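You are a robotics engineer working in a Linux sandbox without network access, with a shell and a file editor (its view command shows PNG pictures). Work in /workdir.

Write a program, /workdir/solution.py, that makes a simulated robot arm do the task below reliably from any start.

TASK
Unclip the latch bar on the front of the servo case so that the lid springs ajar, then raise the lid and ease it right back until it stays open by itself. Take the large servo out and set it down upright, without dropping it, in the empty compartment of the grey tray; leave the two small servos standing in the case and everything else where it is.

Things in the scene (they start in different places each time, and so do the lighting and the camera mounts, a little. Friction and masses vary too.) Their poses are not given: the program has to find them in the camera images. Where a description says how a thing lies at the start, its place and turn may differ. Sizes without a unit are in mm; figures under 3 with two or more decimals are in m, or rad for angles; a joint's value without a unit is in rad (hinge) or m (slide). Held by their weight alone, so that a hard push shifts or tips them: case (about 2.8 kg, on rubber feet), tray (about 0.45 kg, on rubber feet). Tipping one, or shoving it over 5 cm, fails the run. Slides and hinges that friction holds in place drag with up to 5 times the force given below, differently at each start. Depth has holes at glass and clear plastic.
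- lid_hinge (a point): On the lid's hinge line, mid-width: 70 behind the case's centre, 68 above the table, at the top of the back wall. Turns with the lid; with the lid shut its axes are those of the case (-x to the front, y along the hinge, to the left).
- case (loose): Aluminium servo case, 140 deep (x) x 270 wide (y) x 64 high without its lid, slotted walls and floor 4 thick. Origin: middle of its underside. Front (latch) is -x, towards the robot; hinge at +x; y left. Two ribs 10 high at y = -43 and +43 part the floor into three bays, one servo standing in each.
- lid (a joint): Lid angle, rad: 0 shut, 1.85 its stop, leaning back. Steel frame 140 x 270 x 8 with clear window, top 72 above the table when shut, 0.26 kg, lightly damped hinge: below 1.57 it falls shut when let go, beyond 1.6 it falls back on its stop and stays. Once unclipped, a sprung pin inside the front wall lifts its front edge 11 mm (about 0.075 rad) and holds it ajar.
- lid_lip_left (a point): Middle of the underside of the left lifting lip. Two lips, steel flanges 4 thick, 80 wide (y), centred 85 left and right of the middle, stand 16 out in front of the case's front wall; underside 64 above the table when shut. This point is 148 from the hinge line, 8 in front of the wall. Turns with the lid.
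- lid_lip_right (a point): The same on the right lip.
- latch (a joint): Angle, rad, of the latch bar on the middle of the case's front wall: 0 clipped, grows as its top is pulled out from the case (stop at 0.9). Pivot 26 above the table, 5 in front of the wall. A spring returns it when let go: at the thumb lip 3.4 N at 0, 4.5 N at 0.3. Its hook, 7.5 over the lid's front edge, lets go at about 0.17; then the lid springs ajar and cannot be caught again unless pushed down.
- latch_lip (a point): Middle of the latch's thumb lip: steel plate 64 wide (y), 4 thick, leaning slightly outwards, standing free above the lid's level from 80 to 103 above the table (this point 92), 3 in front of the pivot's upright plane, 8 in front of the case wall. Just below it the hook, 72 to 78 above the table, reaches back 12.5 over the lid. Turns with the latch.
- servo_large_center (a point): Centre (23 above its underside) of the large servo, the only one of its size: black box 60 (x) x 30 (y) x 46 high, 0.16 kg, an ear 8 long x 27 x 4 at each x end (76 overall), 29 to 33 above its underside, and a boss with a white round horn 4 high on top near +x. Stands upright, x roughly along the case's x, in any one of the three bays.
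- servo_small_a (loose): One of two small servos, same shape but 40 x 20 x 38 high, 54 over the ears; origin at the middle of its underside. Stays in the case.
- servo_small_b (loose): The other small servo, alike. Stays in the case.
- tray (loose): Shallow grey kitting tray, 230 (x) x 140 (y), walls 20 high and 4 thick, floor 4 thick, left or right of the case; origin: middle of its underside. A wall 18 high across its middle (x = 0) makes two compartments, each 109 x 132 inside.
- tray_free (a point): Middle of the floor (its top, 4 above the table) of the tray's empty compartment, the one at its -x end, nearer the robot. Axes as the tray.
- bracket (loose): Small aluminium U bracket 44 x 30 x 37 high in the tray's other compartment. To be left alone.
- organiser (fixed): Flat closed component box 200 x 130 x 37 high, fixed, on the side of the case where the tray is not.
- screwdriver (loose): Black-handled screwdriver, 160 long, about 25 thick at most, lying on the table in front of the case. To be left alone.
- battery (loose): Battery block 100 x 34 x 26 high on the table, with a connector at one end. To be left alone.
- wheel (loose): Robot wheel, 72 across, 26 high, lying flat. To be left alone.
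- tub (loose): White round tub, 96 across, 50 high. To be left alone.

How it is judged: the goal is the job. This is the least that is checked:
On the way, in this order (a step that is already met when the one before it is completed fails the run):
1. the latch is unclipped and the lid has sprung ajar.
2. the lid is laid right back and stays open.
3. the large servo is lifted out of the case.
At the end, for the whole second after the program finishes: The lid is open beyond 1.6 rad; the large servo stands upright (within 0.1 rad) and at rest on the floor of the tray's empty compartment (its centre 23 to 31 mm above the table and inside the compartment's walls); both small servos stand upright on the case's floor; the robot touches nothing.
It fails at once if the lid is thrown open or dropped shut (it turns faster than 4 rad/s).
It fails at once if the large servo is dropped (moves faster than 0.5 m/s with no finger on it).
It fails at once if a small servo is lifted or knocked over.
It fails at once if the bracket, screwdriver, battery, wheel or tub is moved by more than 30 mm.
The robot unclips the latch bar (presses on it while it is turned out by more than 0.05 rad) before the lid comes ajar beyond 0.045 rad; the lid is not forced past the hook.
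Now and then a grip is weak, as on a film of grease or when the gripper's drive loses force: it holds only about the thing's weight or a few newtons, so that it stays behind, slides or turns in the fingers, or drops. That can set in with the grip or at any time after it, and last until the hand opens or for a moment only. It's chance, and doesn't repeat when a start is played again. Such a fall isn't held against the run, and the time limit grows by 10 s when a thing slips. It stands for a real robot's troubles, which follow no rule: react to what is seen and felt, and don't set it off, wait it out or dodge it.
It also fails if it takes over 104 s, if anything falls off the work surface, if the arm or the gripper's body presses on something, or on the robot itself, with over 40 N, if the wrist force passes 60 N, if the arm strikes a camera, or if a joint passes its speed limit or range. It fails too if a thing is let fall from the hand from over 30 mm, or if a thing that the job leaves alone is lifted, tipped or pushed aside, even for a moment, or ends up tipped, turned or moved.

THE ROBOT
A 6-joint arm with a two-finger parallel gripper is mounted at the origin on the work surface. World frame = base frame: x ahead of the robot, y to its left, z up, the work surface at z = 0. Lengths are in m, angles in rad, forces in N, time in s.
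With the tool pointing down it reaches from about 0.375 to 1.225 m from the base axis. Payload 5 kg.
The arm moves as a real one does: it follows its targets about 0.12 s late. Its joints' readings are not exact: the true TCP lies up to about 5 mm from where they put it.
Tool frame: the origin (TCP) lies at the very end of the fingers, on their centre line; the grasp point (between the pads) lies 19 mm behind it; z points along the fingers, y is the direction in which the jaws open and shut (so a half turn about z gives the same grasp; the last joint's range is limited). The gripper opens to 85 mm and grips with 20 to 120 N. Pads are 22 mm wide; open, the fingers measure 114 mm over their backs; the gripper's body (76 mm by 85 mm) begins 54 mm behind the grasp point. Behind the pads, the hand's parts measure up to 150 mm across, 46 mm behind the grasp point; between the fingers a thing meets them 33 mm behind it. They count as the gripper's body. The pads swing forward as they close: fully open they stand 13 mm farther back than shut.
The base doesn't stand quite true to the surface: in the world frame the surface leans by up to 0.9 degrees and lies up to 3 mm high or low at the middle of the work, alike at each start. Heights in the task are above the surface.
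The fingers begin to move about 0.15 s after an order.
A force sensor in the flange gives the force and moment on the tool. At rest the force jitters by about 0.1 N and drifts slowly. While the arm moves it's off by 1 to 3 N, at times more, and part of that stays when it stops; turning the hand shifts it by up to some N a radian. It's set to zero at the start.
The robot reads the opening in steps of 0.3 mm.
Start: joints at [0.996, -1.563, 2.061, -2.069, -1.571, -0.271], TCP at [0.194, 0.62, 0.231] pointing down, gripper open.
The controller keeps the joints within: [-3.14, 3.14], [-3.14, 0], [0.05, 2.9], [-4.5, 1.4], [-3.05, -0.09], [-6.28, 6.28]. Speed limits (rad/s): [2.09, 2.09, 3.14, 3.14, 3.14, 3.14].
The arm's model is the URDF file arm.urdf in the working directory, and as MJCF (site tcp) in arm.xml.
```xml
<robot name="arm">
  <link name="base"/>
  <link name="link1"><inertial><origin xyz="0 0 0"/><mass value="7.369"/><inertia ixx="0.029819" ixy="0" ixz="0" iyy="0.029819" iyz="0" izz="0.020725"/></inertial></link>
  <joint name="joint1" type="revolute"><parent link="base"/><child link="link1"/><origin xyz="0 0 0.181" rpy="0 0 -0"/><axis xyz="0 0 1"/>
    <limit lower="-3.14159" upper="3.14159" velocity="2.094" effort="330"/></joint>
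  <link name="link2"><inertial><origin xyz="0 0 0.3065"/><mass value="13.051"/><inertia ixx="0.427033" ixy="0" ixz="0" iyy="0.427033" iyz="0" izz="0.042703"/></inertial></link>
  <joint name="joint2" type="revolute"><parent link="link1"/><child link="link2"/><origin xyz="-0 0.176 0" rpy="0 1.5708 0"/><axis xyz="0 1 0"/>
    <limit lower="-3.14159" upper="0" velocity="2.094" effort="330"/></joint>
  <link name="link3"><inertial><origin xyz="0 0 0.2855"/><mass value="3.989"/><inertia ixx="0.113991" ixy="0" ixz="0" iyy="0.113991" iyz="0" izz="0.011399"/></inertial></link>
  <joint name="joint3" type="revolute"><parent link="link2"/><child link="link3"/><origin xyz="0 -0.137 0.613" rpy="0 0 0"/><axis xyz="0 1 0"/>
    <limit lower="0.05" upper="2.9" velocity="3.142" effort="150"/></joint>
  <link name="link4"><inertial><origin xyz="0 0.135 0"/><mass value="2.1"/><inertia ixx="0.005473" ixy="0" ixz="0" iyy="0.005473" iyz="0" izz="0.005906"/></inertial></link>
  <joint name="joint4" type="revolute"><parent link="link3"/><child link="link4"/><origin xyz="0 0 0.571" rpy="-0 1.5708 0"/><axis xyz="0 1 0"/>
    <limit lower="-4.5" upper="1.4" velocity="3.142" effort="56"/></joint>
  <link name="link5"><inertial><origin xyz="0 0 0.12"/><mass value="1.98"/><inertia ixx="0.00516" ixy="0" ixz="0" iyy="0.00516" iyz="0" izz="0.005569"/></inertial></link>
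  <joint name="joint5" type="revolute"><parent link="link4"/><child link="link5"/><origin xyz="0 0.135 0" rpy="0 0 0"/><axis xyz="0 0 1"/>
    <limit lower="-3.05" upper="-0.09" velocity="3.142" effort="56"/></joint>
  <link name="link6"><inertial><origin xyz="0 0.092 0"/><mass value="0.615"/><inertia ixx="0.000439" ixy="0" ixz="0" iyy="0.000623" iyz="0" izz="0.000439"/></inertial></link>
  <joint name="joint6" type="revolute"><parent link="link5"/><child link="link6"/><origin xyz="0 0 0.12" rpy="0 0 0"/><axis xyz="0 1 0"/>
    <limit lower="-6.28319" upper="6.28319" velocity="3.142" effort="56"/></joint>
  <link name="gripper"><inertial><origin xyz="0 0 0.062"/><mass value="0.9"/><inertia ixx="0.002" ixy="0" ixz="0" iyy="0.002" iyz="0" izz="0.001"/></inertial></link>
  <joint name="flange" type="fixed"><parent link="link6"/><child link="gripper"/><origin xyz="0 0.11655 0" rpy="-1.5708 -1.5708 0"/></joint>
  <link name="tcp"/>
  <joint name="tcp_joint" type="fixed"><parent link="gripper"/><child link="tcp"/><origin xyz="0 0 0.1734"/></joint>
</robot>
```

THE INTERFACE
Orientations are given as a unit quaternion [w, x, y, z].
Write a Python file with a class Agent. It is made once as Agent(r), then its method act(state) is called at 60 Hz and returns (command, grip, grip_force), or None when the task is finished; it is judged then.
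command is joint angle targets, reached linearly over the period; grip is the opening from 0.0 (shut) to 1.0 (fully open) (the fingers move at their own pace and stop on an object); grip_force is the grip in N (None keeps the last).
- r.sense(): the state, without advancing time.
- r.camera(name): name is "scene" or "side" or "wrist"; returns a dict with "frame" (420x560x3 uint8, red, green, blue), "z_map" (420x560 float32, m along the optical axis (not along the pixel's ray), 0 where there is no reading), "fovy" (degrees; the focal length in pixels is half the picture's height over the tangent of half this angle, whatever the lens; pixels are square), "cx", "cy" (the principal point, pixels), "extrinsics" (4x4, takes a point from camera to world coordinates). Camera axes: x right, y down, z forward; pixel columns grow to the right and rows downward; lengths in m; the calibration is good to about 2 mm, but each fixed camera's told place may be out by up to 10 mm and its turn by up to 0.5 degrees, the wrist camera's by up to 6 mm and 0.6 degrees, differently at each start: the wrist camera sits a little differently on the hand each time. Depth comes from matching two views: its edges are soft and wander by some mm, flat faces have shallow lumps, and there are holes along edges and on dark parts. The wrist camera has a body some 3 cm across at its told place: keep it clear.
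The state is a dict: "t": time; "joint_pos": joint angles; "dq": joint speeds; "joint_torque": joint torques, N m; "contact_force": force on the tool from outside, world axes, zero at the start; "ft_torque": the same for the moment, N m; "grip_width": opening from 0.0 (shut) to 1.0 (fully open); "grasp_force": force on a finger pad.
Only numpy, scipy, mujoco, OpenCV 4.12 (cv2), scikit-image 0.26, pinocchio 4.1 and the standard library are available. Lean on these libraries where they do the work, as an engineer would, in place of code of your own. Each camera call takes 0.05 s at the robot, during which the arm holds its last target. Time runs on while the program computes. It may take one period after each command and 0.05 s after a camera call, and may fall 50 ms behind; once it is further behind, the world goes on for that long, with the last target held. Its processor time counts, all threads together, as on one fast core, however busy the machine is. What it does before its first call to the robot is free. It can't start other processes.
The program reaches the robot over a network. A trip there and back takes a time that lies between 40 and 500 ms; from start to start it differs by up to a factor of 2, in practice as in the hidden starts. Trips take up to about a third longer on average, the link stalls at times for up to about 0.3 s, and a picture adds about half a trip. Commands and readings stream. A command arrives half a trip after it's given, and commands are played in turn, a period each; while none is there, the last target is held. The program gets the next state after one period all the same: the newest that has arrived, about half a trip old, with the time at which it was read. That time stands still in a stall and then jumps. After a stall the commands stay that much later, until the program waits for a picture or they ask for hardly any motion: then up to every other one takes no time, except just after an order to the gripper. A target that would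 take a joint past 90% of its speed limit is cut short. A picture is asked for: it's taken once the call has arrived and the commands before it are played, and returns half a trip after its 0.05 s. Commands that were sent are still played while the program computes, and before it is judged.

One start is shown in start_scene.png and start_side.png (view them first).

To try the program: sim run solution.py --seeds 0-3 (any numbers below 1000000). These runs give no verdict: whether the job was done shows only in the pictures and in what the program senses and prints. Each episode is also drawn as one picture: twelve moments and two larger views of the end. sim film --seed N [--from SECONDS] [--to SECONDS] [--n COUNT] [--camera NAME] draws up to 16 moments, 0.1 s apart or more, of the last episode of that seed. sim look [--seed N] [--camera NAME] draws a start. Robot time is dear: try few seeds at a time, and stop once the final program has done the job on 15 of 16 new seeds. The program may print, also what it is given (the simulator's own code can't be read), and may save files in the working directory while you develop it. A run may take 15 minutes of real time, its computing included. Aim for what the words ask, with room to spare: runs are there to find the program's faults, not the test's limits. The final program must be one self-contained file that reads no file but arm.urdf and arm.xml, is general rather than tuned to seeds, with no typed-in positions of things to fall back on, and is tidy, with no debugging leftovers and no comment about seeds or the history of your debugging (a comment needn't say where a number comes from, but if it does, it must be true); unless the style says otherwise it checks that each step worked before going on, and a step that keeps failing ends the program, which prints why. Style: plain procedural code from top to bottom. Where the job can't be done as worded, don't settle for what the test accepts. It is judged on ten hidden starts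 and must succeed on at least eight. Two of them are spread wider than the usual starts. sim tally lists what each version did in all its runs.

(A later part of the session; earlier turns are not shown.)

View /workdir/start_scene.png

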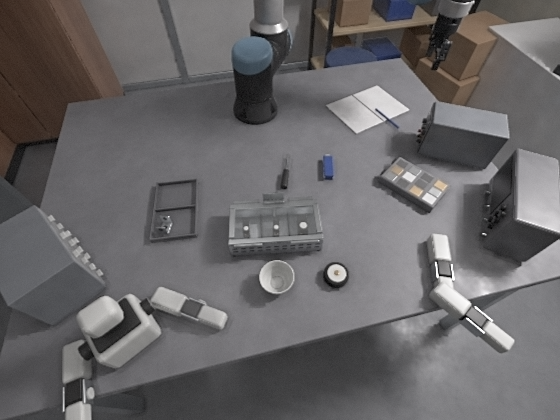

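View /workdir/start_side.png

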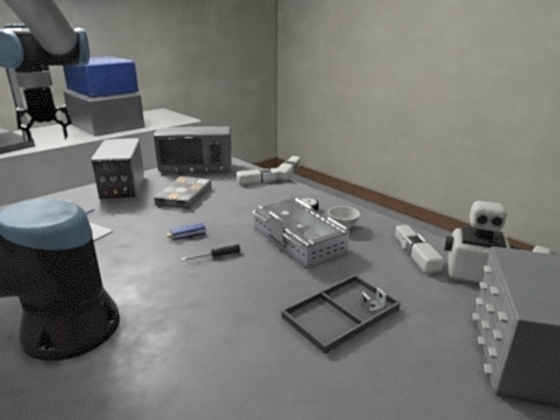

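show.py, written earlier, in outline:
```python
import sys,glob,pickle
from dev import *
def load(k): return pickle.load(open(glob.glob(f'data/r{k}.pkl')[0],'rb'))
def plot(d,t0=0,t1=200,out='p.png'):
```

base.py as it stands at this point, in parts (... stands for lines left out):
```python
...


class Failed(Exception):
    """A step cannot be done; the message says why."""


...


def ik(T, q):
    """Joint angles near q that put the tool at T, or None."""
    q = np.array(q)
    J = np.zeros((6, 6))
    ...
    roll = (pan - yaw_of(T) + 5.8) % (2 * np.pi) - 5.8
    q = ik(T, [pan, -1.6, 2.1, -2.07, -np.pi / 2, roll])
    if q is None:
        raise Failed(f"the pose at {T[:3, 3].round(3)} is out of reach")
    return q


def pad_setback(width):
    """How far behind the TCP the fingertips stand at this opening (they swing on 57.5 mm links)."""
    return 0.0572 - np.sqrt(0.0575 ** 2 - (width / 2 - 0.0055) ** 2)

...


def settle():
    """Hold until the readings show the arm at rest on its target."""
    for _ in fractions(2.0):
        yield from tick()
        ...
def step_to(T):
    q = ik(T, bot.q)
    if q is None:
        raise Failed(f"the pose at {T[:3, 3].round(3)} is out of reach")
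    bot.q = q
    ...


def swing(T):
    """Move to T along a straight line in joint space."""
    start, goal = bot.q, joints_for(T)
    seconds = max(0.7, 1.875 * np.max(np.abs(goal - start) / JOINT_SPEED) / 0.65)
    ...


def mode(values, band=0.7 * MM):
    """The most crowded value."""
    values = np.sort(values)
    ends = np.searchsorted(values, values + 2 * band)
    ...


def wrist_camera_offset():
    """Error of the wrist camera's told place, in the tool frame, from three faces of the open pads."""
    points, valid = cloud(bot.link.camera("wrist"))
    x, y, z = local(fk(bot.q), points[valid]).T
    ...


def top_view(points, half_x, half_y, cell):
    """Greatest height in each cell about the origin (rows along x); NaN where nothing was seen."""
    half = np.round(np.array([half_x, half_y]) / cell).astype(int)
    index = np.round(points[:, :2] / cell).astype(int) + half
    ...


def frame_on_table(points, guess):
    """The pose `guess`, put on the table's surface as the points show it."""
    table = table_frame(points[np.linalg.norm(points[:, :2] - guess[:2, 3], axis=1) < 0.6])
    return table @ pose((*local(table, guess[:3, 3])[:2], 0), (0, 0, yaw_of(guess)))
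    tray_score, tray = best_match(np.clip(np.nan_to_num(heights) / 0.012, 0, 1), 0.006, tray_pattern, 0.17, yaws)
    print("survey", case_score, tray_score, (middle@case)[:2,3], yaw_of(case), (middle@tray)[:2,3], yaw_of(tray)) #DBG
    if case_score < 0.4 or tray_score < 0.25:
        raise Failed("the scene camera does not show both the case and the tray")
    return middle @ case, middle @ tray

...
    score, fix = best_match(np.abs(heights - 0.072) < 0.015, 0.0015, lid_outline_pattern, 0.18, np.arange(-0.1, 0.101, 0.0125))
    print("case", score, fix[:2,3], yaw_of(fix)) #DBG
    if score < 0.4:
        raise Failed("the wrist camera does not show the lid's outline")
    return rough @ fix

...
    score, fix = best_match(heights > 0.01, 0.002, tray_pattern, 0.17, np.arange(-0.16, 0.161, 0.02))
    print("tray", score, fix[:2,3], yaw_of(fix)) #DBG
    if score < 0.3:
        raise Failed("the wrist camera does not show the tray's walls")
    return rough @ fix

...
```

```bash
cd /workdir; cat > solution.py <<'E'
"""Open the servo case and stand its large servo in the empty compartment of the tray.

The job is one script, job(), written as a generator: each `yield` hands one command to the robot.
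Lengths are in m, angles in rad. Poses are 4x4 matrices. A box is a row of centre and half sizes.
"""
from itertools import product
from types import SimpleNamespace

import cv2
import mujoco
import numpy as np
from scipy.optimize import least_squares
from scipy.spatial import cKDTree
from scipy.spatial.transform import Rotation

DT = 1 / 60
JAW_MAX = 0.085
GRIP_FORCE = 25.0
JOINT_LOW = np.array([-3.14, -3.14, 0.05, -4.5, -3.05, -6.28]) + 0.02
JOINT_HIGH = np.array([3.14, 0.0, 2.9, 1.4, -0.09, 6.28]) - 0.02
JOINT_SPEED = np.array([2.09, 2.09, 3.14, 3.14, 3.14, 3.14])

HINGE = np.array([0.070, 0, 0.068])             # in the case's frame
LID_STOP = 1.85
CASE_RIM = 0.064
OVER_LID = 0.25                                 # TCP height that clears the open lid
FREE_FLOOR = np.array([-0.0565, 0, 0.004])      # middle of the empty compartment, in the tray's frame

SERVO_HALF = np.array([0.038, 0.015, 0.023])    # over the ears, without the horn
SERVO_BOXES = 0.001 * np.array([
    [0, 0, 0, 30, 15, 23],                      # body
    [0, 0, 8, 38, 13.5, 2],                     # ears
    [15, 0, 25, 9.5, 9.5, 2]])                  # horn
CASE_BOXES = 0.001 * np.array([
    [0, 0, 2, 70, 135, 2],                      # floor
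    [-68, 0, 32, 2, 135, 32], [68, 0, 32, 2, 135, 36], [0, 133, 32, 70, 2, 32], [0, -133, 32, 70, 2, 32],
    [0, 43, 9, 66, 2, 5], [0, -43, 9, 66, 2, 5],    # ribs
    [-72, 0, 62, 12, 38, 42],                   # latch
    [-60, 0, 40, 6, 7, 36]])                    # sprung pin
TRAY_BOXES = 0.001 * np.array([
    [0, 0, 2, 115, 70, 2],                      # floor
    [-113, 0, 10, 2, 70, 10], [113, 0, 10, 2, 70, 10], [0, 68, 10, 115, 2, 10], [0, -68, 10, 115, 2, 10],
    [0, 0, 9, 2, 70, 9]])                       # middle wall

cv2.setNumThreads(1)
MODEL = mujoco.MjModel.from_xml_path("arm.xml")
DATA = mujoco.MjData(MODEL)
bot = SimpleNamespace()     # the link to the robot, its newest state and the last command


class Failed(Exception):
    """A step cannot be done; the message says why."""


def say(text):
    print(f"{bot.state['t']:5.1f} s  {text}")


# ---------------------------------------------------------------- geometry

def pose(xyz=(0, 0, 0), rotvec=(0, 0, 0)):
    T = np.eye(4)
    T[:3, :3] = Rotation.from_rotvec(rotvec).as_matrix()
    T[:3, 3] = xyz
    return T


def apply(T, points):
    return np.asarray(points) @ T[:3, :3].T + T[:3, 3]


def local(T, points):
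    return (np.asarray(points) - T[:3, 3]) @ T[:3, :3]


def raised(T, height):
    return pose((0, 0, height)) @ T


def turn_between(A, B):
    return Rotation.from_matrix(B[:3, :3] @ A[:3, :3].T).as_rotvec()


def between(A, B, s):
    T = pose(A[:3, 3] + s * (B[:3, 3] - A[:3, 3]), s * turn_between(A, B))
    T[:3, :3] = T[:3, :3] @ A[:3, :3]
    return T


def yaw_of(T):
    return np.arctan2(T[1, 0], T[0, 0])


def tilt_of(tool):
    return np.arccos(np.clip(-tool[2, 2], -1, 1))


def hand_down(xyz, yaw=0.0):
    """Tool pointing down; at yaw 0 the jaws lie along y and the wrist camera is on the -x side."""
    return pose(xyz, (0, 0, yaw)) @ pose(rotvec=(0, np.pi, 0))


def rect(x, y, half_x, half_y):
    return (np.abs(x) <= half_x) & (np.abs(y) <= half_y)


def box_distance(points, boxes):
    """Signed distance of each point from the nearest of the boxes."""
    beyond = np.abs(points[:, None] - boxes[:, :3]) - boxes[:, 3:]
    return (np.linalg.norm(np.maximum(beyond, 0), axis=2) + np.minimum(beyond.max(axis=2), 0)).min(axis=1)


def thinned(points, cell):
    """One point from each cube of this size."""
    keys = np.floor(points / cell).astype(np.int64) @ np.array([1, 1 << 20, 1 << 40])
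    return points[np.unique(keys, return_index=True)[1]]


def servo_low_point(servo):
    """Height of the servo's lowest corner."""
    up = servo[2, :3]
    return servo[2, 3] + np.min(SERVO_BOXES[:, :3] @ up - SERVO_BOXES[:, 3:] @ np.abs(up))


# ---------------------------------------------------------------- arm and hand

def fk(q):
    DATA.qpos[:] = q
    mujoco.mj_kinematics(MODEL, DATA)
    T = np.eye(4)
    T[:3, :3] = DATA.site_xmat[0].reshape(3, 3)
    T[:3, 3] = DATA.site_xpos[0]
    return T


def ik(T, q):
    """Joint angles near q that put the tool at T, or None."""
    q = np.array(q)
    J = np.zeros((6, 6))
    for _ in range(40):
        now = fk(q)
        error = np.r_[T[:3, 3] - now[:3, 3], turn_between(now, T)]
        if np.abs(error).max() < 2e-5:
            return q if np.all((q > JOINT_LOW) & (q < JOINT_HIGH)) else None
        mujoco.mj_comPos(MODEL, DATA)
        mujoco.mj_jacSite(MODEL, DATA, J[:3], J[3:], 0)
        step = np.linalg.solve(J.T @ J + 1e-6 * np.eye(6), J.T @ error)
        q += step * min(1, 0.4 / np.abs(step).max())
    return None


def joints_for(T):
    """Joint angles for a distant pose, in the arm's usual posture, or None."""
    pan = np.arctan2(T[1, 3], T[0, 3]) - 0.3
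    roll = (pan - yaw_of(T) + 5.8) % (2 * np.pi) - 5.8
    return ik(T, [pan, -1.6, 2.1, -2.07, -np.pi / 2, roll])


def wrist_points(q):
    """Centres of the three wrist joints and of the flange."""
    fk(q)
    return DATA.xpos[4:8].copy()


def clear_of_base(q):
    return q is not None and np.linalg.norm(wrist_points(q)[0, :2]) > 0.19


def joints_after(q, goal, tall):
    """Joint angles after a straight move from q to goal; None if the wrist has no room on the way."""
    start = fk(q)
    for s in (0.25, 0.5, 0.75, 1.0):
        q = ik(between(start, goal, s), q)
        if not clear_of_base(q) or q[4] > -0.4 or q[4] < -2.74:
            return None
        wrist = wrist_points(q)
        if wrist[:, 2].min() < 0.11 or tall.query(wrist)[0].min() < 0.09:
            return None
    return q


def pad_setback(width):
    """How far behind the TCP the fingertips stand at this opening (they swing on 57.5 mm links)."""
    return 0.0572 - np.sqrt(0.0575 ** 2 - (width / 2 - 0.0055) ** 2)


def hand_boxes(opened, closed):
    """The room, in the tool frame, that the hand takes while it goes from one opening to the other."""
    tip, inner, outer = -pad_setback(closed), closed / 2, opened / 2
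    knuckle = max(outer + 0.033, 0.064)
    spans = [(-0.020, 0.020, -knuckle, knuckle, -0.11, tip - 0.046),
             (-0.038, 0.038, -0.043, 0.043, -0.18, -0.073),             # body
             (0.045, 0.095, -0.010, 0.035, -0.17, -0.12)]               # camera
    for side in (-1, 1):
        spans.append((-0.011, 0.011, side * inner, side * (outer + 0.008), tip - 0.046, tip))
        spans.append((-0.008, 0.008, side * inner, side * (outer + 0.0145), tip - 0.046, tip - 0.012))
    spans = np.reshape(spans, (-1, 3, 2))
    return np.hstack([spans.mean(axis=2), np.ptp(spans, axis=2) / 2])


def hand_clearance(tool, opened, closed, points):
    points = local(tool, points)
    points = points[rect(points[:, 0], points[:, 1], 0.12, 0.11) & (points[:, 2] < 0.03)]
    return box_distance(points, hand_boxes(opened, closed)).min(initial=0.03)


# ---------------------------------------------------------------- motion

def ease(value, start=0.0, end=1.0):
    """Rises smoothly from 0 to 1 as the value goes from start to end."""
    s = np.clip((value - start) / (end - start), 0, 1)
    return s ** 3 * (10 - 15 * s + 6 * s * s)


def fractions(seconds):
    n = max(2, int(round(seconds / DT)))
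    return np.arange(1, n + 1) / n


def jaw_width():
    return bot.state["grip_width"] * JAW_MAX


def tick():
    bot.state = yield bot.q.copy(), bot.width / JAW_MAX, GRIP_FORCE


def wait(seconds, until=lambda: False):
    for _ in fractions(seconds):
        yield from tick()
        if until():
            return


def settle():
    """Hold until the readings show the arm at rest on its target."""
    yield from wait(2.0, lambda: np.abs(bot.state["joint_pos"] - bot.q).max() < 0.001
                    and np.abs(bot.state["dq"]).max() < 0.01)


def set_jaws(width):
    bot.width = width
    yield from wait(2.5, lambda: abs(jaw_width() - width) < 0.0015)


def step_to(T):
    q = ik(T, bot.q)
    if q is None:
        raise Failed(f"the pose at {T[:3, 3].round(3)} is out of reach")
    if np.linalg.norm(bot.state["contact_force"]) > 52:
        raise Failed("the hand has run into something")
    bot.q = q
    yield from tick()


def swing(T):
    """Move to T along a straight line in joint space."""
    start, goal = bot.q, joints_for(T)
    if goal is None:
        raise Failed(f"the pose at {T[:3, 3].round(3)} is out of reach")
    for s in fractions(max(0.7, 3.2 * np.max(np.abs(goal - start) / JOINT_SPEED))):
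        bot.q = start + ease(s) * (goal - start)
        yield from tick()


def move(T, speed=0.18, until=lambda: False):
    """Move to T along a straight line at this mean speed; returns False if `until` cut it short."""
    start = fk(bot.q)
    seconds = max(np.linalg.norm(T[:3, 3] - start[:3, 3]) / speed, np.linalg.norm(turn_between(start, T)) / 0.8)
    for s in fractions(max(seconds, 0.45)):
        if until():
            return False
        yield from step_to(between(start, T, ease(s)))
    return True


def rise_to(height):
    here = fk(bot.q)
    if here[2, 3] < height - 0.01:
        yield from move(raised(here, height - here[2, 3]))


def pushed_up(newtons):
    """A test for the upward force on the hand having grown by this much from now."""
    zero = bot.state["contact_force"][2]
    return lambda: bot.state["contact_force"][2] - zero > newtons


# ---------------------------------------------------------------- cameras

def picture(camera):
    """World points of a new picture, and a mask of those that are not smeared over a depth edge."""
    shot = bot.link.camera(camera)
    z = shot["z_map"]
    focal = z.shape[0] / 2 / np.tan(np.radians(shot["fovy"]) / 2)
    v, u = np.nonzero(z > 0)
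    rays = np.c_[(u - shot["cx"]) / focal, (v - shot["cy"]) / focal, np.ones(len(u))]
    slope = np.hypot(*np.gradient(z))[v, u] * focal / z[v, u]
    return apply(shot["extrinsics"], rays * z[v, u, None]), slope < 3.5


def mode(values, band=0.0007):
    """The most crowded value."""
    values = np.sort(values)
    ends = np.searchsorted(values, values + 2 * band)
    first = np.argmax(ends - np.arange(len(values)))
    return np.median(values[first:ends[first]])


def wrist_camera_offset():
    """Error of the wrist camera's told place, in the tool frame, from three faces of the open pads."""
    heel = -pad_setback(JAW_MAX) - 0.0375
    for _ in range(3):
        x, y, z = local(fk(bot.q), picture("wrist")[0]).T
        pads = rect(x, y, 0.02, 0.06) & (z > -0.044) & (z < -0.022)
        if min(np.sum(pads & (y > 0)), np.sum(pads & (y < 0))) < 100:
            continue
        dy = (mode(y[pads & (y > 0)]) + mode(y[pads & (y < 0)])) / 2
        rim = np.abs(np.abs(y - dy) - JAW_MAX / 2 - 0.0035) < 0.002
        if np.sum(pads & rim) < 30:
            continue
        dx = mode(x[pads & rim]) - 0.011
        back = rim & rect(x - dx - 0.006, z - heel, 0.0035, 0.009)
        if back.sum() >= 30:
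            return np.array([dx, dy, mode(z[back]) - heel])
    raise Failed("the wrist camera does not show both finger pads")


def look():
    """A wrist picture at rest, corrected for the camera's offset."""
    yield from settle()
    points, sharp = picture("wrist")
    return points - fk(bot.q)[:3, :3] @ bot.camera_offset, sharp


def look_past_hand():
    points, sharp = yield from look()
    x, y, z = local(fk(bot.q), points).T
    beyond = (z > 0.012) | ~rect(x, y, 0.06, 0.09)
    return points[beyond], sharp[beyond]


def frame_on_table(points, guess):
    """The pose `guess`, put on the table's surface as the points show it."""
    near = points[::5]
    near = near[(np.abs(near[:, 2]) < 0.03) & (np.linalg.norm(near[:, :2] - guess[:2, 3], axis=1) < 0.6)]
    A = np.c_[near[:, :2], np.ones(len(near))]
    plane = np.array([0, 0, mode(near[:, 2], 0.002)])
    for band in (0.008, 0.005, 0.003, 0.002, 0.002):
        on = np.abs(A @ plane - near[:, 2]) < band
        plane = np.linalg.lstsq(A[on], near[on, 2], rcond=None)[0]
    table = pose((0, 0, plane[2]), (plane[1], -plane[0], 0))
    return table @ pose((*local(table, guess[:3, 3])[:2], 0), (0, 0, yaw_of(guess)))


def top_view(points, half_x, half_y, cell):
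    """Greatest height in each cell about the origin (rows along x); NaN where nothing was seen."""
    half = np.round(np.array([half_x, half_y]) / cell).astype(int)
    index = np.round(points[:, :2] / cell).astype(int) + half
    inside = np.all((index >= 0) & (index <= 2 * half), axis=1)
    heights = np.full(2 * half + 1, np.nan, np.float32)
    np.fmax.at(heights, tuple(index[inside].T), points[inside, 2].astype(np.float32))
    return heights


def best_match(image, cell, pattern, reach, yaws):
    """Slide and turn a pattern of on and off areas over a top view; returns the best score and pose."""
    n = int(reach / cell)
    x, y = np.mgrid[-n:n + 1, -n:n + 1] * cell
    best = -np.inf, None
    for yaw in yaws:
        c, s = np.cos(yaw), np.sin(yaw)
        on, off = pattern(c * x + s * y, c * y - s * x)
        kernel = np.float32(on / on.sum() - off / off.sum())
        score = cv2.filter2D(np.float32(image), -1, kernel, borderType=cv2.BORDER_CONSTANT)
        if score.max() > best[0]:
            peak = np.array(np.unravel_index(np.argmax(score), score.shape)) - np.array(score.shape) // 2
            best = score.max(), pose((*peak * cell, 0), (0, 0, yaw))
    return best


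# ---------------------------------------------------------------- finding the case and the tray

def lid_frame_pattern(x, y):
    frame = rect(x, y, 0.070, 0.135) & ~rect(x, y, 0.052, 0.117)
    around = rect(x, y, 0.11, 0.165) & ~rect(x, y, 0.09, 0.145)
    return frame, around | rect(x, y, 0.04, 0.1)


def lid_outline_pattern(x, y):
    inner, edge, outer = (rect(x, y, 0.070 + grow, 0.135 + grow)
                          | rect(x + 0.070, np.abs(y) - 0.085, 0.016 + grow, 0.040 + grow)
                          for grow in (-0.008, 0, 0.008))
    plain = (x < 0.06) & (np.abs(y) > 0.045)        # away from the hinges and the latch
    return edge & ~inner & plain, outer & ~edge & plain


def tray_pattern(x, y):
    walls = rect(x, y, 0.118, 0.073) & ~rect(np.abs(x) - 0.0565, y, 0.051, 0.063)
    around = rect(x, y, 0.138, 0.093) & ~rect(x, y, 0.124, 0.079)
    return walls, around | rect(x - FREE_FLOOR[0], y, 0.044, 0.056)


def survey():
    """From the scene camera: rough poses of the case and the tray, and points on tall things around."""
    for _ in range(3):
        points, sharp = picture("scene")
        middle = frame_on_table(points, pose((0.6, 0, 0)))      # well within the arm's reach
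        heights = top_view(local(middle, points), 0.38, 0.75, 0.006)
        yaws = np.arange(-0.96, 0.97, 0.08)
        case_score, case = best_match(np.abs(heights - 0.072) < 0.012, 0.006, lid_frame_pattern, 0.2, yaws)
        low_walls = np.where(heights < 0.03, np.clip(heights / 0.012, 0, 1), 0)
        tray_score, tray = best_match(low_walls, 0.006, tray_pattern, 0.17, yaws)
        if case_score > 0.5 and tray_score > 0.3:
            x, y, z = local(middle @ case, points).T
            tall = sharp & (z > 0.06) & (z < 0.3) & rect(x, y, 0.8, 0.9) & ~rect(x, y, 0.13, 0.17)
            return middle @ case, middle @ tray, thinned(points[tall], 0.01)
    raise Failed("the scene camera does not show both the case and the tray")


def locate_case(case):
    for _ in range(3):
        yield from swing(case @ hand_down((-0.03, 0, 0.23)))
        points, _ = yield from look_past_hand()
        case = frame_on_table(points, case)
        lid = np.abs(top_view(local(case, points), 0.13, 0.18, 0.0015) - 0.072) < 0.015
        score, fix = best_match(lid, 0.0015, lid_outline_pattern, 0.18, np.linspace(-0.1, 0.1, 17))
        if score > 0.45:
            return case @ fix
    raise Failed("the wrist camera does not show the lid's outline")


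def locate_tray(tray):
    """The tray's pose, and points on it and on what is in and around it."""
    for _ in range(3):
        yield from swing(tray @ hand_down((-0.02, 0, OVER_LID)))
        points, sharp = yield from look_past_hand()
        tray = frame_on_table(points, tray)
        walls = np.abs(top_view(local(tray, points), 0.16, 0.12, 0.002) - 0.018) < 0.009
        score, fix = best_match(walls, 0.002, tray_pattern, 0.17, np.linspace(-0.16, 0.16, 17))
        if score > 0.35:
            return tray @ fix, thinned(points[sharp], 0.004)
    raise Failed("the wrist camera does not show the tray's walls")


def see_lid_angle(case):
    """The angle about the hinge at which the wrist camera shows the lid's frame, or NaN."""
    points, sharp = yield from look_past_hand()
    x, y, z = (local(case, points[sharp]) - HINGE).T
    radius, angle = np.hypot(x, z), np.arctan2(z, -x)
    frame = (radius > 0.07) & (radius < 0.129) & (np.abs(y) < 0.135) & (angle > -0.01) & (angle < 2.2)
    if frame.sum() < 50:
        return np.nan
    seen_face = np.where(angle > 1.2, -0.004, 0.004)    # the underside of an open lid, the top of a low one
    return mode((angle - seen_face / radius)[frame], 0.02)


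# ---------------------------------------------------------------- latch and lid

def unclip_latch(case):
    """Draw the thumb lip outwards with the shut fingers; returns the angle at which the lid stands ajar."""
    touch = -0.076 + 0.011          # the TCP's x when the pads' side meets the back of the thumb lip
    bot.width = 0.0
    for height, pull in ((0.090, 0.020), (0.089, 0.024), (0.088, 0.028)):
        yield from move(case @ hand_down((touch + 0.010, 0, 0.12)))
        yield from set_jaws(0.0)
        yield from move(case @ hand_down((touch + 0.010, 0, height)), 0.05)
        yield from move(case @ hand_down((touch - pull, 0, height)), 0.025)
        yield from wait(0.4)
        yield from move(case @ hand_down((touch + 0.004, 0, height + 0.004)), 0.03)
        yield from move(case @ hand_down((touch + 0.025, 0, 0.17)))
        angle = yield from see_lid_angle(case)
        if 0.045 < angle < 0.2:
            say(f"latch unclipped, lid ajar at {angle:.3f} rad")
            return angle
        say(f"the lid has not sprung ajar ({angle:.3f} rad)")
    raise Failed("the latch does not let go of the lid")


def cradle(case, side, angle, pitch, width, reach):
    """Tool pose with a lifting lip's edge on the lower pad, `reach` from its tip, at this lid angle.

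    `pitch` is the angle of the fingers below the horizontal.
    """
    edge = apply(pose(HINGE, (0, angle, 0)), (-0.156, side * 0.085, -0.004))
    tool = pose(edge, (0, pitch - np.pi / 2, 0)) @ hand_down((0, 0, 0), -np.pi / 2)
    return case @ tool @ pose((0, width / 2, reach + pad_setback(width)))


def raise_lid(case, ajar):
    """Carry the lid over on one pad, catch it on the other and let it down on its stop.

    The lip lies loose between the fingers, so the arm never works against the hinge.
    """
    start, past_upright = ajar - 0.04, 1.69
    sides = sorted((-1, 1), key=lambda side: -np.linalg.norm(apply(case, (-0.25, side * 0.085, 0))[:2]))
    for side, reach in ((sides[0], 0.021), (sides[0], 0.026)):
        for slant in np.radians([58, 62, 65]):
            before_lip = cradle(case, side, start, slant, JAW_MAX, -0.008)
            if clear_of_base(joints_for(before_lip)):
                break
        bot.width = JAW_MAX
        yield from swing(raised(before_lip, 0.07))
        yield from set_jaws(JAW_MAX)
        yield from move(before_lip, 0.08)
        yield from move(cradle(case, side, start, slant, JAW_MAX, reach), 0.04)

        # While the pad is steep to the lid it backs off a little, or the lip would wedge on it.
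        for s in fractions(5.5):
            angle = start + ease(s) * (past_upright - start)
            pitch = slant + (1.74 - slant) * ease(angle, 0.3, 2.0)
            depth = np.interp(angle, (start, 0.7, 1.4), (reach, reach - 0.007, 0.021))
            bot.width = JAW_MAX - 0.069 * ease(angle, 0.45, 1.65)
            yield from step_to(cradle(case, side, angle, pitch, bot.width, depth))

        # The lid now leans on the rear finger, which lets it down as the jaws open.
        narrow = bot.width
        for s in fractions(1.8):
            bot.width = narrow + 0.032 * ease(s)
            yield from step_to(cradle(case, side, angle, pitch, bot.width, depth))
        yield from wait(0.3)
        yield from move(cradle(case, side, angle, pitch, bot.width, -0.04), 0.08)

        bot.width = JAW_MAX
        yield from swing(case @ hand_down((0.06, 0, OVER_LID + 0.02)))
        angle = yield from see_lid_angle(case)
        if angle > 1.7:
            say(f"lid laid back at {angle:.2f} rad")
            return
        say(f"the lid is not open ({angle:.2f} rad)")
        if not angle > 0.045:
            yield from unclip_latch(case)
    raise Failed("the lid does not stay open")


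def open_lid_points(case):
    x, y = np.mgrid[-0.156:0.001:0.006, -0.135:0.136:0.006].reshape(2, -1)
    return apply(case @ pose(HINGE, (0, LID_STOP, 0)), np.c_[x, y, np.full(len(x), -0.004)])


# ---------------------------------------------------------------- finding the servo

def fit_servo(points, guess, rounds=25):
    """The servo pose near `guess` that best explains the points, and their mean misfit (capped at 3 mm)."""
    points = local(guess, points[::max(1, len(points) // 500)])

    def misfit(p):
        return np.r_[box_distance(local(pose(p[:3], p[3:]), points), SERVO_BOXES), 0.1 * p[:3], 0.003 * p[3:]]

    fit = least_squares(misfit, np.zeros(6), loss="soft_l1", f_scale=0.0007, x_scale=[1, 1, 1, 30, 30, 30],
                        max_nfev=rounds, ftol=1e-3)
    return guess @ pose(fit.x[:3], fit.x[3:]), np.minimum(np.abs(fit.fun[:-6]), 0.003).mean()


def coverage(servo, points):
    """The share of the body's uppermost face on which there are points."""
    half = SERVO_BOXES[0, 3:]
    axis = np.argmax(np.abs(servo[2, :3]))
    face = np.insert(np.mgrid[-0.85:0.85:9j, -0.85:0.85:9j].reshape(2, -1).T, axis, np.sign(servo[2, axis]), axis=1)
    return np.mean(cKDTree(points).query(apply(servo, face * half))[0] < 0.0048)


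def loose_things(scene, points):
    """Clusters of points, of about the servo's size, that are not on the table, the case or the tray."""
    points = thinned(points, 0.0015)
    points = points[np.abs(local(scene.case, points)[:, 2] - 0.062) < 0.05]
    for frame, boxes in ((scene.case, CASE_BOXES), (scene.tray, TRAY_BOXES)):
        points = points[box_distance(local(frame, points), boxes) > 0.005]
    points = points[scene.tall.query(points, distance_upper_bound=0.01)[0] > 0.009]
    if len(points) == 0:
        return []
    cells = ((points[:, :2] - points[:, :2].min(axis=0)) / 0.003).astype(int)
    taken = np.zeros(cells.max(axis=0) + 1, np.uint8)
    taken[tuple(cells.T)] = 1
    count, labels = cv2.connectedComponents(taken)
    clusters = [points[labels[tuple(cells.T)] == label] for label in range(1, count)]
    return sorted((c for c in clusters if len(c) > 350 and np.ptp(c, axis=0).max() < 0.13), key=len, reverse=True)


def servo_guesses(cluster):
    """Poses of a servo that fills the cluster's outline: upright first, then on each other face."""
    (x, y), (a, b), degrees = cv2.minAreaRect(np.float32(cluster[:, :2]))
    yaw = np.radians(degrees) + (np.pi / 2 if b > a else 0)
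    top = np.percentile(cluster[:, 2], 70)
    quarter = np.pi / 2
    for roll, pitch, half in ((0, 0, 0.023), (quarter, 0, 0.015), (-quarter, 0, 0.015), (np.pi, 0, 0.023),
                              (0, quarter, 0.030), (0, -quarter, 0.030)):
        yield [pose((x, y, top - half), (0, 0, yaw + turn)) @ pose(rotvec=(roll, pitch, 0)) for turn in (0, np.pi)]


def identify_servo(scene, points):
    """The pose of the large servo among these points, or None."""
    best, least = None, 0.0012
    for cluster in loose_things(scene, points)[:4]:
        for guesses in servo_guesses(cluster):
            for guess in guesses:
                servo, misfit = fit_servo(cluster, guess)
                print("   cand", len(cluster), servo[2, :3].round(2), round(misfit * 1000, 3), coverage(servo, cluster).round(2))  #DBG
                if misfit < least and coverage(servo, cluster) > 0.7:
                    best, least = servo, misfit
            if least < 0.0004 and best[2, 2] > 0.99 and coverage(best, cluster) > 0.85:
                return best
        if least < 0.0005:
            break
    return best


def around_servo(servo, points, sharp):
    """Points on everything but the servo."""
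    points = thinned(points[sharp], 0.003)
    return points[box_distance(local(servo, points), SERVO_BOXES) > 0.005]


def find_servo(scene, where):
    """Look for the servo near this place; returns its pose and points on the things around it."""
    bot.width = JAW_MAX
    x, y, _ = local(scene.case, where)
    for dx, dy in ((0, 0), (-0.1, 0), (0.1, 0), (0, 0.15), (0, -0.15)):
        for height in (0.16, 0.2, OVER_LID):
            view = scene.case @ hand_down((x + dx + 0.01, y + dy, height))
            if hand_clearance(view, JAW_MAX, JAW_MAX, scene.tall.data) > 0.025:
                break
        if not clear_of_base(joints_for(view)):
            continue
        yield from travel(scene, view)
        points, sharp = yield from look_past_hand()
        servo = identify_servo(scene, points[sharp])
        if servo is not None:
            return servo, around_servo(servo, points, sharp)
    raise Failed("the large servo is nowhere to be seen")


def see_servo_in_hand(expected, width):
    """The servo's pose in the tool frame, or None if it is not between the fingers."""
    points, sharp = yield from look()
    tool = fk(bot.q)
    points = local(tool, points[sharp])
    points = points[rect(points[:, 0], points[:, 1], 0.055, width / 2 - 0.002) & (np.abs(points[:, 2]) < 0.04)]
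    points = thinned(points, 0.001)
    if len(points) < 150:
        return None
    best, least = None, 0.0015
    for turn, slide in product((0, 0.5, -0.5, 1.0, -1.0), (0, 0.012)):
        held, misfit = fit_servo(points, pose((0, 0, slide), (0, turn, 0)) @ expected)
        if misfit < least:
            best, least = held, misfit
        if least < 0.0004:
            break
    print("   held", len(points), least, None if best is None else (best[:3, 3].round(4), turn_between(expected, best).round(3)))  #DBG
    return best


def stands_in_tray(scene, servo):
    x, y, z = local(scene.tray, servo[:3, 3]) - FREE_FLOOR
    upright = servo[:3, 2] @ scene.tray[:3, 2] > np.cos(0.06)
    return upright and rect(x, y, 0.04, 0.052) and abs(z - SERVO_HALF[2]) < 0.004


# ---------------------------------------------------------------- moving the servo

def travel(scene, goal):
    """Take the empty hand to `goal`, above anything tall that is in the way."""
    start = fk(bot.q)
    if any(hand_clearance(between(start, goal, s), JAW_MAX, JAW_MAX, scene.tall.data) < 0.02
           for s in np.linspace(0.1, 0.9, 9)) or joints_after(bot.q, goal, scene.tall) is None:
        yield from rise_to(OVER_LID)
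        yield from swing(raised(goal, max(OVER_LID - goal[2, 3], 0)))
    yield from move(goal, 0.25)


def grasps():
    """Ways to hold the servo: (tool pose in the servo's frame, width held, opening to come in with)."""
    for axis, jaw in enumerate(np.eye(3)):
        width = 2 * SERVO_HALF[axis] + (0.004 if axis == 2 else 0)
        middle = ((0, 0, 0.008), (0, 0, 0), (0.008, 0, 0.002))[axis]    # ears, sides, top and underside
        for sign, step in product((1, -1), range(24)):
            approach = Rotation.from_rotvec(jaw * step * np.pi / 12).apply(np.roll(jaw, 1))
            T = pose(middle)
            T[:3, :3] = np.c_[np.cross(sign * jaw, approach), sign * jaw, approach]
            past_middle = (0.006, -0.001, 0.004)[axis] + pad_setback(width)
            for play in (0.014, 0.008):
                yield T @ pose((0, 0, past_middle)), width, min(width + play, JAW_MAX)


def resting_poses(scene):
    """Poses for the servo in the empty compartment: upright, or else on its side as a step towards that."""
    floor = scene.tray @ pose(FREE_FLOOR)
    upright = [floor @ pose((0, 0, SERVO_HALF[2]), (0, 0, k * np.pi / 2)) for k in range(4)]
    lying = [floor @ pose((0, 0, SERVO_HALF[1]), (0, 0, k * np.pi / 2)) @ pose(rotvec=(roll, 0, 0))
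             for k in (1, 3) for roll in (np.pi / 2, -np.pi / 2)]
    return upright, lying


def plan_transfer(scene, servo, around):
    """The least awkward way to take the servo and set it down, upright if that can be done in one go."""
    here = fk(bot.q)
    near = np.vstack([around[np.linalg.norm(around - servo[:3, 3], axis=1) < 0.2], scene.tall.data])
    picks = []
    for grasp, width, opening in grasps():
        pick = servo @ grasp
        if tilt_of(pick) < 0.95:
            room = min(hand_clearance(pick @ pose((0, 0, -back)), opening, width, near) for back in (0, 0.03))
            if room > 0.001:
                cost = tilt_of(pick) + 0.2 * np.linalg.norm(turn_between(here, pick))
                picks.append((cost + 100 * max(0.004 - room, 0) + 10 * (2 * width - opening), grasp, width, opening))
    for rests in resting_poses(scene):
        options = [(cost + tilt_of(rest @ grasp) + 0.2 * np.linalg.norm(turn_between(servo, rest)),
                    SimpleNamespace(grasp=grasp, width=width, opening=opening, rest=rest))
                   for (cost, grasp, width, opening), rest in product(picks, rests) if tilt_of(rest @ grasp) < 0.95]
        for _, plan in sorted(options, key=lambda option: option[0]):
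            place = plan.rest @ plan.grasp
            if hand_clearance(place, plan.opening, plan.width, scene.by_tray) < 0.002:
                continue
            q = joints_after(bot.q, servo @ plan.grasp, scene.tall)
            if q is not None and joints_after(q, place, scene.tall) is not None:
                return plan
    raise Failed("there is no room for the hand to take the servo where it lies")


def grip_servo(scene, servo, plan):
    """Close in on the servo and grip it; returns its pose as last seen, or None if the grip is not good."""
    bot.width = plan.opening
    standoff = servo @ plan.grasp @ pose((0, 0, -0.065))
    if tilt_of(standoff) > 0.2:
        yield from travel(scene, raised(standoff, 0.07))
    yield from move(standoff)
    yield from set_jaws(plan.opening)
    points, sharp = yield from look_past_hand()
    points = thinned(points[sharp], 0.001)
    points = points[(box_distance(local(servo, points), SERVO_BOXES) < 0.004)
                    & (points[:, 2] > servo_low_point(servo) + 0.012)]
    if len(points) < 200:
        return None
    servo, _ = fit_servo(points, servo)
    yield from move(servo @ plan.grasp @ pose((0, 0, -0.045)))
    if not (yield from move(servo @ plan.grasp, 0.045, pushed_up(10))):
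        say("the fingers met something on the way in")
        return None
    yield from settle()
    for _ in range(2):
        bot.width = 0.0
        yield from wait(1.5, lambda: bot.state["grasp_force"] > 0.6 * GRIP_FORCE)
        yield from wait(0.2)
        if abs(jaw_width() - plan.width) < 0.006 and bot.state["grasp_force"] > 0.5 * GRIP_FORCE:
            return servo
        say(f"poor grip: {jaw_width() * 1000:.0f} mm, {bot.state['grasp_force']:.0f} N")
        yield from set_jaws(plan.opening)
    return None


def touch_down(contact, lost):
    """Lower the held servo until it is felt to stand; it should touch when the tool is at `contact`."""
    felt = pushed_up(7)
    if (yield from move(raised(contact, 0.0025), 0.035, lambda: felt() or lost())):
        yield from settle()
        felt_lightly = pushed_up(2.5)
        for s in fractions(2.6):
            if felt() or felt_lightly() or lost():
                break
            yield from step_to(raised(contact, 0.0025 - 0.0065 * s))
    # The command runs ahead of the readings: go back to where the touch was felt.
    start, touch = bot.q, np.array(bot.state["joint_pos"])
    for s in fractions(0.15):
        bot.q = start + s * (touch - start)
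        yield from tick()
    yield from settle()


def let_go(opening):
    yield from set_jaws(opening)
    yield from move(fk(bot.q) @ pose((0, 0, -0.05)), 0.08)
    yield from rise_to(0.13)


def carry_servo(scene, servo, plan):
    """Lift the gripped servo, carry it over and set it down; returns the place to look for it afterwards."""
    def lost():
        return jaw_width() < plan.width - 0.008

    def place_of_loss():
        say("the servo has slipped out of the hand")
        return fk(bot.state["joint_pos"])[:3, 3]

    pick, gripped = fk(bot.q), np.linalg.inv(plan.grasp)
    lifted = raised(pick, max(scene.case[2, 3] + CASE_RIM + 0.02 - servo_low_point(servo), 0.03))
    yield from move(lifted, 0.08, lost)
    held = None if lost() else (yield from see_servo_in_hand(gripped, plan.width))
    if lost():
        return place_of_loss()
    if held is None or np.linalg.norm(held[:3, 3] - gripped[:3, 3]) > 0.005 \
            or np.linalg.norm(turn_between(gripped, held)) > 0.15:
        say("the servo is slipping: putting it back for a new grip")
        sag = 0.02 if held is None else servo_low_point(servo) - servo_low_point(pick @ held)
        yield from touch_down(raised(pick, max(sag, 0)), lost)
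        return servo[:3, 3]
    say("servo lifted")

    # Leave the case over its side wall, away from the latch and the lid.
    x, y, z = local(scene.case, lifted[:3, 3])
    side = np.sign(local(scene.case, plan.rest[:3, 3])[1])
    if side * y < 0.17:
        outside = pose(apply(scene.case, (x, side * 0.175, z)) - lifted[:3, 3]) @ lifted
        if not (yield from move(outside, 0.15, lost)):
            return place_of_loss()
    place = plan.rest @ np.linalg.inv(held)
    if abs(local(scene.case, place[:3, 3])[1]) < 0.25:      # the tray is hard by the case: come down after it
        if not (yield from move(raised(place, lifted[2, 3] - place[2, 3]), 0.15, lost)):
            return place_of_loss()
    if not (yield from move(raised(place, 0.035), 0.15, lost)):
        return place_of_loss()

    now_held = yield from see_servo_in_hand(held, plan.width)
    if lost():
        return place_of_loss()
    if now_held is not None:
        level = plan.rest @ np.linalg.inv(now_held)
        if tilt_of(level) < 0.95 and hand_clearance(level, plan.opening, plan.width, scene.by_tray) > 0.002:
            place = level
        else:
            place = raised(place, servo_low_point(plan.rest) - servo_low_point(place @ now_held))
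    if np.linalg.norm(turn_between(fk(bot.q), place)) > 0.05:
        say("the servo has turned in the fingers: levelling it")
        yield from move(raised(place, 0.025), 0.1, lost)
    yield from touch_down(place, lost)
    if lost():
        return place_of_loss()
    say("servo set down")
    return plan.rest[:3, 3]


def move_servo(scene):
    """Take the servo to the tray, from wherever it is, until it is seen to stand there."""
    where = scene.case[:3, 3]
    for tries_left in range(5, -1, -1):
        servo, around = yield from find_servo(scene, where)
        print("   servo", local(scene.case, servo[:3, 3]).round(4), local(scene.tray, servo[:3, 3]).round(4), servo[2, :3].round(3))  #DBG
        if stands_in_tray(scene, servo):
            return
        if tries_left:
            plan = plan_transfer(scene, servo, around)
            print("   plan", plan.width, plan.opening, tilt_of(servo @ plan.grasp), tilt_of(plan.rest @ plan.grasp), plan.rest[2, 2])  #DBG
            where = servo[:3, 3]
            servo = yield from grip_servo(scene, servo, plan)
            if servo is not None:
                where = yield from carry_servo(scene, servo, plan)
            yield from let_go(plan.opening)
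    raise Failed("the servo is still not standing in the tray after five tries")


# ---------------------------------------------------------------- the job

def job():
    try:
        bot.camera_offset = wrist_camera_offset()
        case, tray, tall = survey()
        yield from rise_to(OVER_LID + 0.06)
        case = yield from locate_case(case)
        ajar = yield from unclip_latch(case)
        yield from raise_lid(case, ajar)
        tray, by_tray = yield from locate_tray(tray)
        tall = np.vstack([tall, open_lid_points(case)])
        yield from move_servo(SimpleNamespace(case=case, tray=tray, tall=cKDTree(tall),
                                              by_tray=np.vstack([by_tray, tall])))
        say("done: the lid is open and the large servo stands in the tray")
    except Failed as reason:
        say(f"stopped: {reason}")


class Agent:
    def __init__(self, r):
        bot.link, bot.state = r, r.sense()
        bot.q, bot.width = np.array(bot.state["joint_pos"]), JAW_MAX
        self.script, self.started = job(), False

    def act(self, state):
        try:
            return self.script.send(state if self.started else None)
        except StopIteration:
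            return None
        finally:
            self.started = True
E
cat > off.py <<'E'
import solution as S, pickle, time, glob
from solution import *
from show import load
def run(g):
    try:
        while True: next(g)
    except StopIteration as e: return e.value
def nothing(*a,**k):
    return; yield
S.settle=S.swing=nothing
def at(d,i):
    c=d['shots'][i];bot.link=SimpleNamespace(camera=lambda n:c);bot.q=c['q'];bot.camera_offset=d['off'];bot.state={'t':0}
E
python - <<'E'
from off import *
d=load('6_664');t=time.process_time
at(d,1);t0=t();case,tray,tall=survey();print(t()-t0,len(tall))
at(d,2);case=run(locate_case(case))
at(d,3);print(run(see_lid_angle(case)))
at(d,8);tray,bt=run(locate_tray(tray))
tall=np.vstack([tall,open_lid_points(case)]);scene=SimpleNamespace(case=case,tray=tray,tall=cKDTree(tall),by_tray=np.vstack([bt,tall]))
at(d,9);t0=t();p,s=run(look_past_hand());sv=identify_servo(scene,p[s]);print(t()-t0,local(case,sv[:3,3]))
for c in loose_things(scene,p[s])[1:]:
    for gs in servo_guesses(c):
        f,m=fit_servo(c,gs[0]);print('small',len(c),m,coverage(f,c))
t0=t();pl=plan_transfer(scene,sv,around_servo(sv,p,s));print(t()-t0,pl)
for i in (12,13):
    at(d,i);t0=t();print(run(see_servo_in_hand(np.linalg.inv(pl.grasp),.03)),t()-t0)
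at(d,14);p,s=run(look_past_hand());sv=identify_servo(scene,p[s]);print(stands_in_tray(scene,sv),local(tray,sv[:3,3]))
# tray score margins
for f in sorted(glob.glob('lay/*.pkl')):
    e=pickle.load(open(f,'rb'));bot.link=SimpleNamespace(camera=lambda n:e[n]);bot.q=e['state']['joint_pos']
    P,sh=picture('scene');m=frame_on_table(P,pose((.6,0,0)));H=top_view(local(m,P),.38,.75,.006);im=np.where(H<.03,np.clip(H/.012,0,1),0);Y=np.arange(-.96,.97,.08)
    s1,T=best_match(im,.006,tray_pattern,.17,Y);i,j=(T[:2,3]/.006+np.array(im.shape)//2).astype(int);im[max(i-22,0):i+22,j-16:j+16]=0
    print(round(s1,2),round(best_match(im,.006,tray_pattern,.17,Y)[0],2),(wrist_camera_offset()*1e3).round(1))
E
```

```text
1.6012132809999997 3705
0.07974720994741577
   cand 1670 [-0.09  0.07  0.99] 1.081 1.0
   cand 1670 [ 0.01 -0.02  1.  ] 0.718 1.0
   cand 1670 [-0.1   0.99  0.05] 1.162 0.68
   cand 1670 [0.1 1.  0. ] 1.257 0.78
   cand 1670 [-0.1 -1.   0. ] 1.257 0.78
   cand 1670 [ 0.1  -0.99  0.05] 1.155 0.68
   cand 1670 [-0.1  -0.05 -0.99] 1.185 1.0
   cand 1670 [ 0.1   0.05 -0.99] 1.185 1.0
   cand 1670 [-0.99 -0.05 -0.09] 1.579 0.99
   cand 1670 [-1.    0.04  0.09] 1.562 0.98
   cand 1670 [0.99 0.02 0.11] 1.555 0.99
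   cand 1670 [ 0.99 -0.05 -0.09] 1.51 1.0
   cand 1104 [-0.18 -0.03  0.98] 1.067 0.54
   cand 1104 [0.1  0.02 0.99] 1.032 0.54
   cand 1104 [-0.14  0.99  0.03] 1.107 0.33
   cand 1104 [ 0.15  0.99 -0.04] 1.105 0.33
   cand 1104 [-0.15 -0.99 -0.04] 1.105 0.33
   cand 1104 [ 0.15 -0.99  0.03] 1.238 0.31
   cand 1104 [-0.16  0.04 -0.99] 1.088 0.54
   cand 1104 [ 0.16 -0.04 -0.99] 1.088 0.54
   cand 1104 [-0.99 -0.02 -0.16] 0.987 0.69
   cand 1104 [-1.    0.01  0.07] 0.901 0.7
   cand 1104 [ 1.   -0.01  0.07] 0.898 0.72
   cand 1104 [ 0.99  0.02 -0.15] 0.892 0.68
   cand 936 [-0.2   0.1   0.97] 1.043 0.54
   cand 936 [ 0.14 -0.09  0.99] 1.08 0.56
   cand 936 [-0.15  0.98 -0.1 ] 1.107 0.35
   cand 936 [0.15 0.98 0.09] 1.089 0.35
   cand 936 [-0.15 -0.98  0.09] 1.071 0.35
   cand 936 [ 0.15 -0.98 -0.1 ] 1.107 0.35
   cand 936 [-0.15 -0.1  -0.98] 1.106 0.53
   cand 936 [ 0.15  0.1  -0.98] 1.106 0.53
   cand 936 [-0.98  0.12 -0.16] 1.068 0.73
   cand 936 [-0.99 -0.06  0.1 ] 0.956 0.74
   cand 936 [0.99 0.06 0.1 ] 0.956 0.74
   cand 936 [ 0.98 -0.11 -0.15] 1.004 0.7
3.0999960830000006 [-0.0067298   0.00304489  0.02706794]
small 1104 0.0010666569605863956 0.5432098765432098
small 1104 0.0011065403496763916 0.3333333333333333
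small 1104 0.0011046611393333195 0.3333333333333333
small 1104 0.0010875700782019622 0.5432098765432098
small 1104 0.000986553476865866 0.691358024691358
small 1104 0.0008980003313741176 0.7160493827160493
small 936 0.0010434193159716656 0.5432098765432098
small 936 0.0011066496850880491 0.345679012345679
small 936 0.001070620137707602 0.345679012345679
small 936 0.0011056562181207363 0.5308641975308642
small 936 0.0010677968878939762 0.7283950617283951
small 936 0.0009555202788711263 0.7407407407407407
1.7333327569999994 namespace(grasp=array([[-9.65925826e-01,  0.00000000e+00,  2.58819045e-01,
        -1.31942718e-04],
       [ 0.00000000e+00,  1.00000000e+00,  0.00000000e+00,
         0.00000000e+00],
       [-2.58819045e-01,  0.00000000e+00, -9.65925826e-01,
         4.92416927e-04],
       [ 0.00000000e+00,  0.00000000e+00,  0.00000000e+00,
         1.00000000e+00]]), width=np.float64(0.03), opening=np.float64(0.044), rest=array([[ 0.99008527, -0.13941669, -0.01715087,  0.49212907],
       [ 0.13961408,  0.99014598,  0.01090137, -0.44745619],
       [ 0.01546204, -0.01318779,  0.99979348,  0.02878301],
       [ 0.        ,  0.        ,  0.        ,  1.        ]]))
   held 4827 0.00064702865072512 (array([ 0.0011, -0.0011,  0.0016]), array([-0.004, -0.254, -0.012]))
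[[-0.9998895   0.01255603 -0.00795865  0.00105043]
 [ 0.01257241  0.99991894 -0.00201155 -0.00105314]
 [ 0.00793274 -0.00211138 -0.99996631  0.00163428]
 [ 0.          0.          0.          1.        ]] 1.2047993619999993
   held 4606 0.0005677923127904273 (array([ 0.0005, -0.0003,  0.0016]), array([ 0.002, -0.254, -0.012]))
[[-9.99894942e-01  1.20723888e-02 -8.02258642e-03  5.43298678e-04]
 [ 1.20466963e-02  9.99922176e-01  3.24316849e-03 -2.73929840e-04]
 [ 8.06111487e-03  3.14618211e-03 -9.99962559e-01  1.62997513e-03]
 [ 0.00000000e+00  0.00000000e+00  0.00000000e+00  1.00000000e+00]] 1.0785843899999996
   cand 1837 [0.01 0.01 1.  ] 0.68 1.0
   cand 1837 [-0.07 -0.04  1.  ] 1.079 1.0
   cand 1837 [0.09 1.   0.02] 1.262 0.77
   cand 1837 [-0.1   0.99  0.03] 1.189 0.73
   cand 1837 [ 0.1  -0.99  0.04] 1.18 0.72
   cand 1837 [-0.09 -1.    0.02] 1.262 0.77
   cand 1837 [ 0.1  -0.03 -0.99] 1.2 1.0
   cand 1837 [-0.1   0.03 -0.99] 1.2 1.0
   cand 1837 [-1.    0.03  0.08] 1.479 1.0
   cand 1837 [-1.   -0.03 -0.08] 1.489 1.0
   cand 1837 [ 1.    0.03 -0.09] 1.418 1.0
   cand 1837 [ 0.99 -0.02  0.11] 1.464 1.0
   cand 537 [-0.03 -0.01  1.  ] 0.592 0.12
   cand 537 [0.03 0.01 1.  ] 0.592 0.12
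   cand 537 [-0.02 -0.01  1.  ] 0.592 0.12
   cand 537 [ 0.02 -0.01 -1.  ] 0.592 0.12
   cand 537 [-0.02  0.01 -1.  ] 0.592 0.12
   cand 537 [0.02 0.01 1.  ] 0.592 0.12
   cand 537 [-0.03  0.01 -1.  ] 0.592 0.12
   cand 537 [ 0.03 -0.01 -1.  ] 0.592 0.12
   cand 537 [-1.   -0.01 -0.03] 0.592 0.17
   cand 537 [-1.    0.01  0.02] 0.592 0.17
   cand 537 [ 1.   -0.01  0.02] 0.592 0.17
   cand 537 [ 1.    0.01 -0.03] 0.592 0.17
   cand 442 [-0.   -0.03  1.  ] 0.452 0.11
   cand 442 [0.   0.03 1.  ] 0.452 0.11
   cand 442 [-0.04 -1.   -0.01] 0.496 0.06
   cand 442 [ 0.01 -1.    0.03] 0.424 0.0
   cand 442 [0.02 1.   0.02] 0.469 0.0
   cand 442 [ 0.04  1.   -0.01] 0.496 0.06
   cand 442 [-0.    0.03 -1.  ] 0.452 0.11
   cand 442 [ 0.   -0.03 -1.  ] 0.452 0.11
   cand 442 [-1.   -0.01 -0.04] 0.496 0.11
   cand 442 [-1.    0.01  0.04] 0.496 0.11
   cand 442 [ 1.   -0.01  0.04] 0.496 0.11
   cand 442 [ 1.    0.01 -0.04] 0.496 0.11
True [-0.05611197 -0.00322426  0.02742576]
0.59 0.24 [-0.   2.3 -3.9]
0.58 0.23 [-3.8 -4.2  2.3]
0.56 0.32 [ 0.8 -5.9 -4.5]
0.53 0.2 [-4.8  1.   1.7]
0.66 0.2 [-0.2  1.8 -2.3]
0.58 0.45 [-3.7  0.2 -4.5]
0.56 0.31 [ 0.1  1.3 -5.4]
0.55 0.24 [4.  0.9 2.1]
0.63 0.39 [ 0.1 -2.2 -2.4]
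0.59 0.22 [-2.7  0.9 -1.8]
0.61 0.23 [-1.1 -2.8 -2.1]
0.57 0.22 [-3.2 -1.7 -3.6]
0.62 0.24 [ 2.  -0.8 -5. ]
0.62 0.21 [ 1.3 -0.4  3.2]
0.58 0.21 [ 3.6 -1.6 -4.6]
0.59 0.34 [-1.7 -3.7 -0.6]
```

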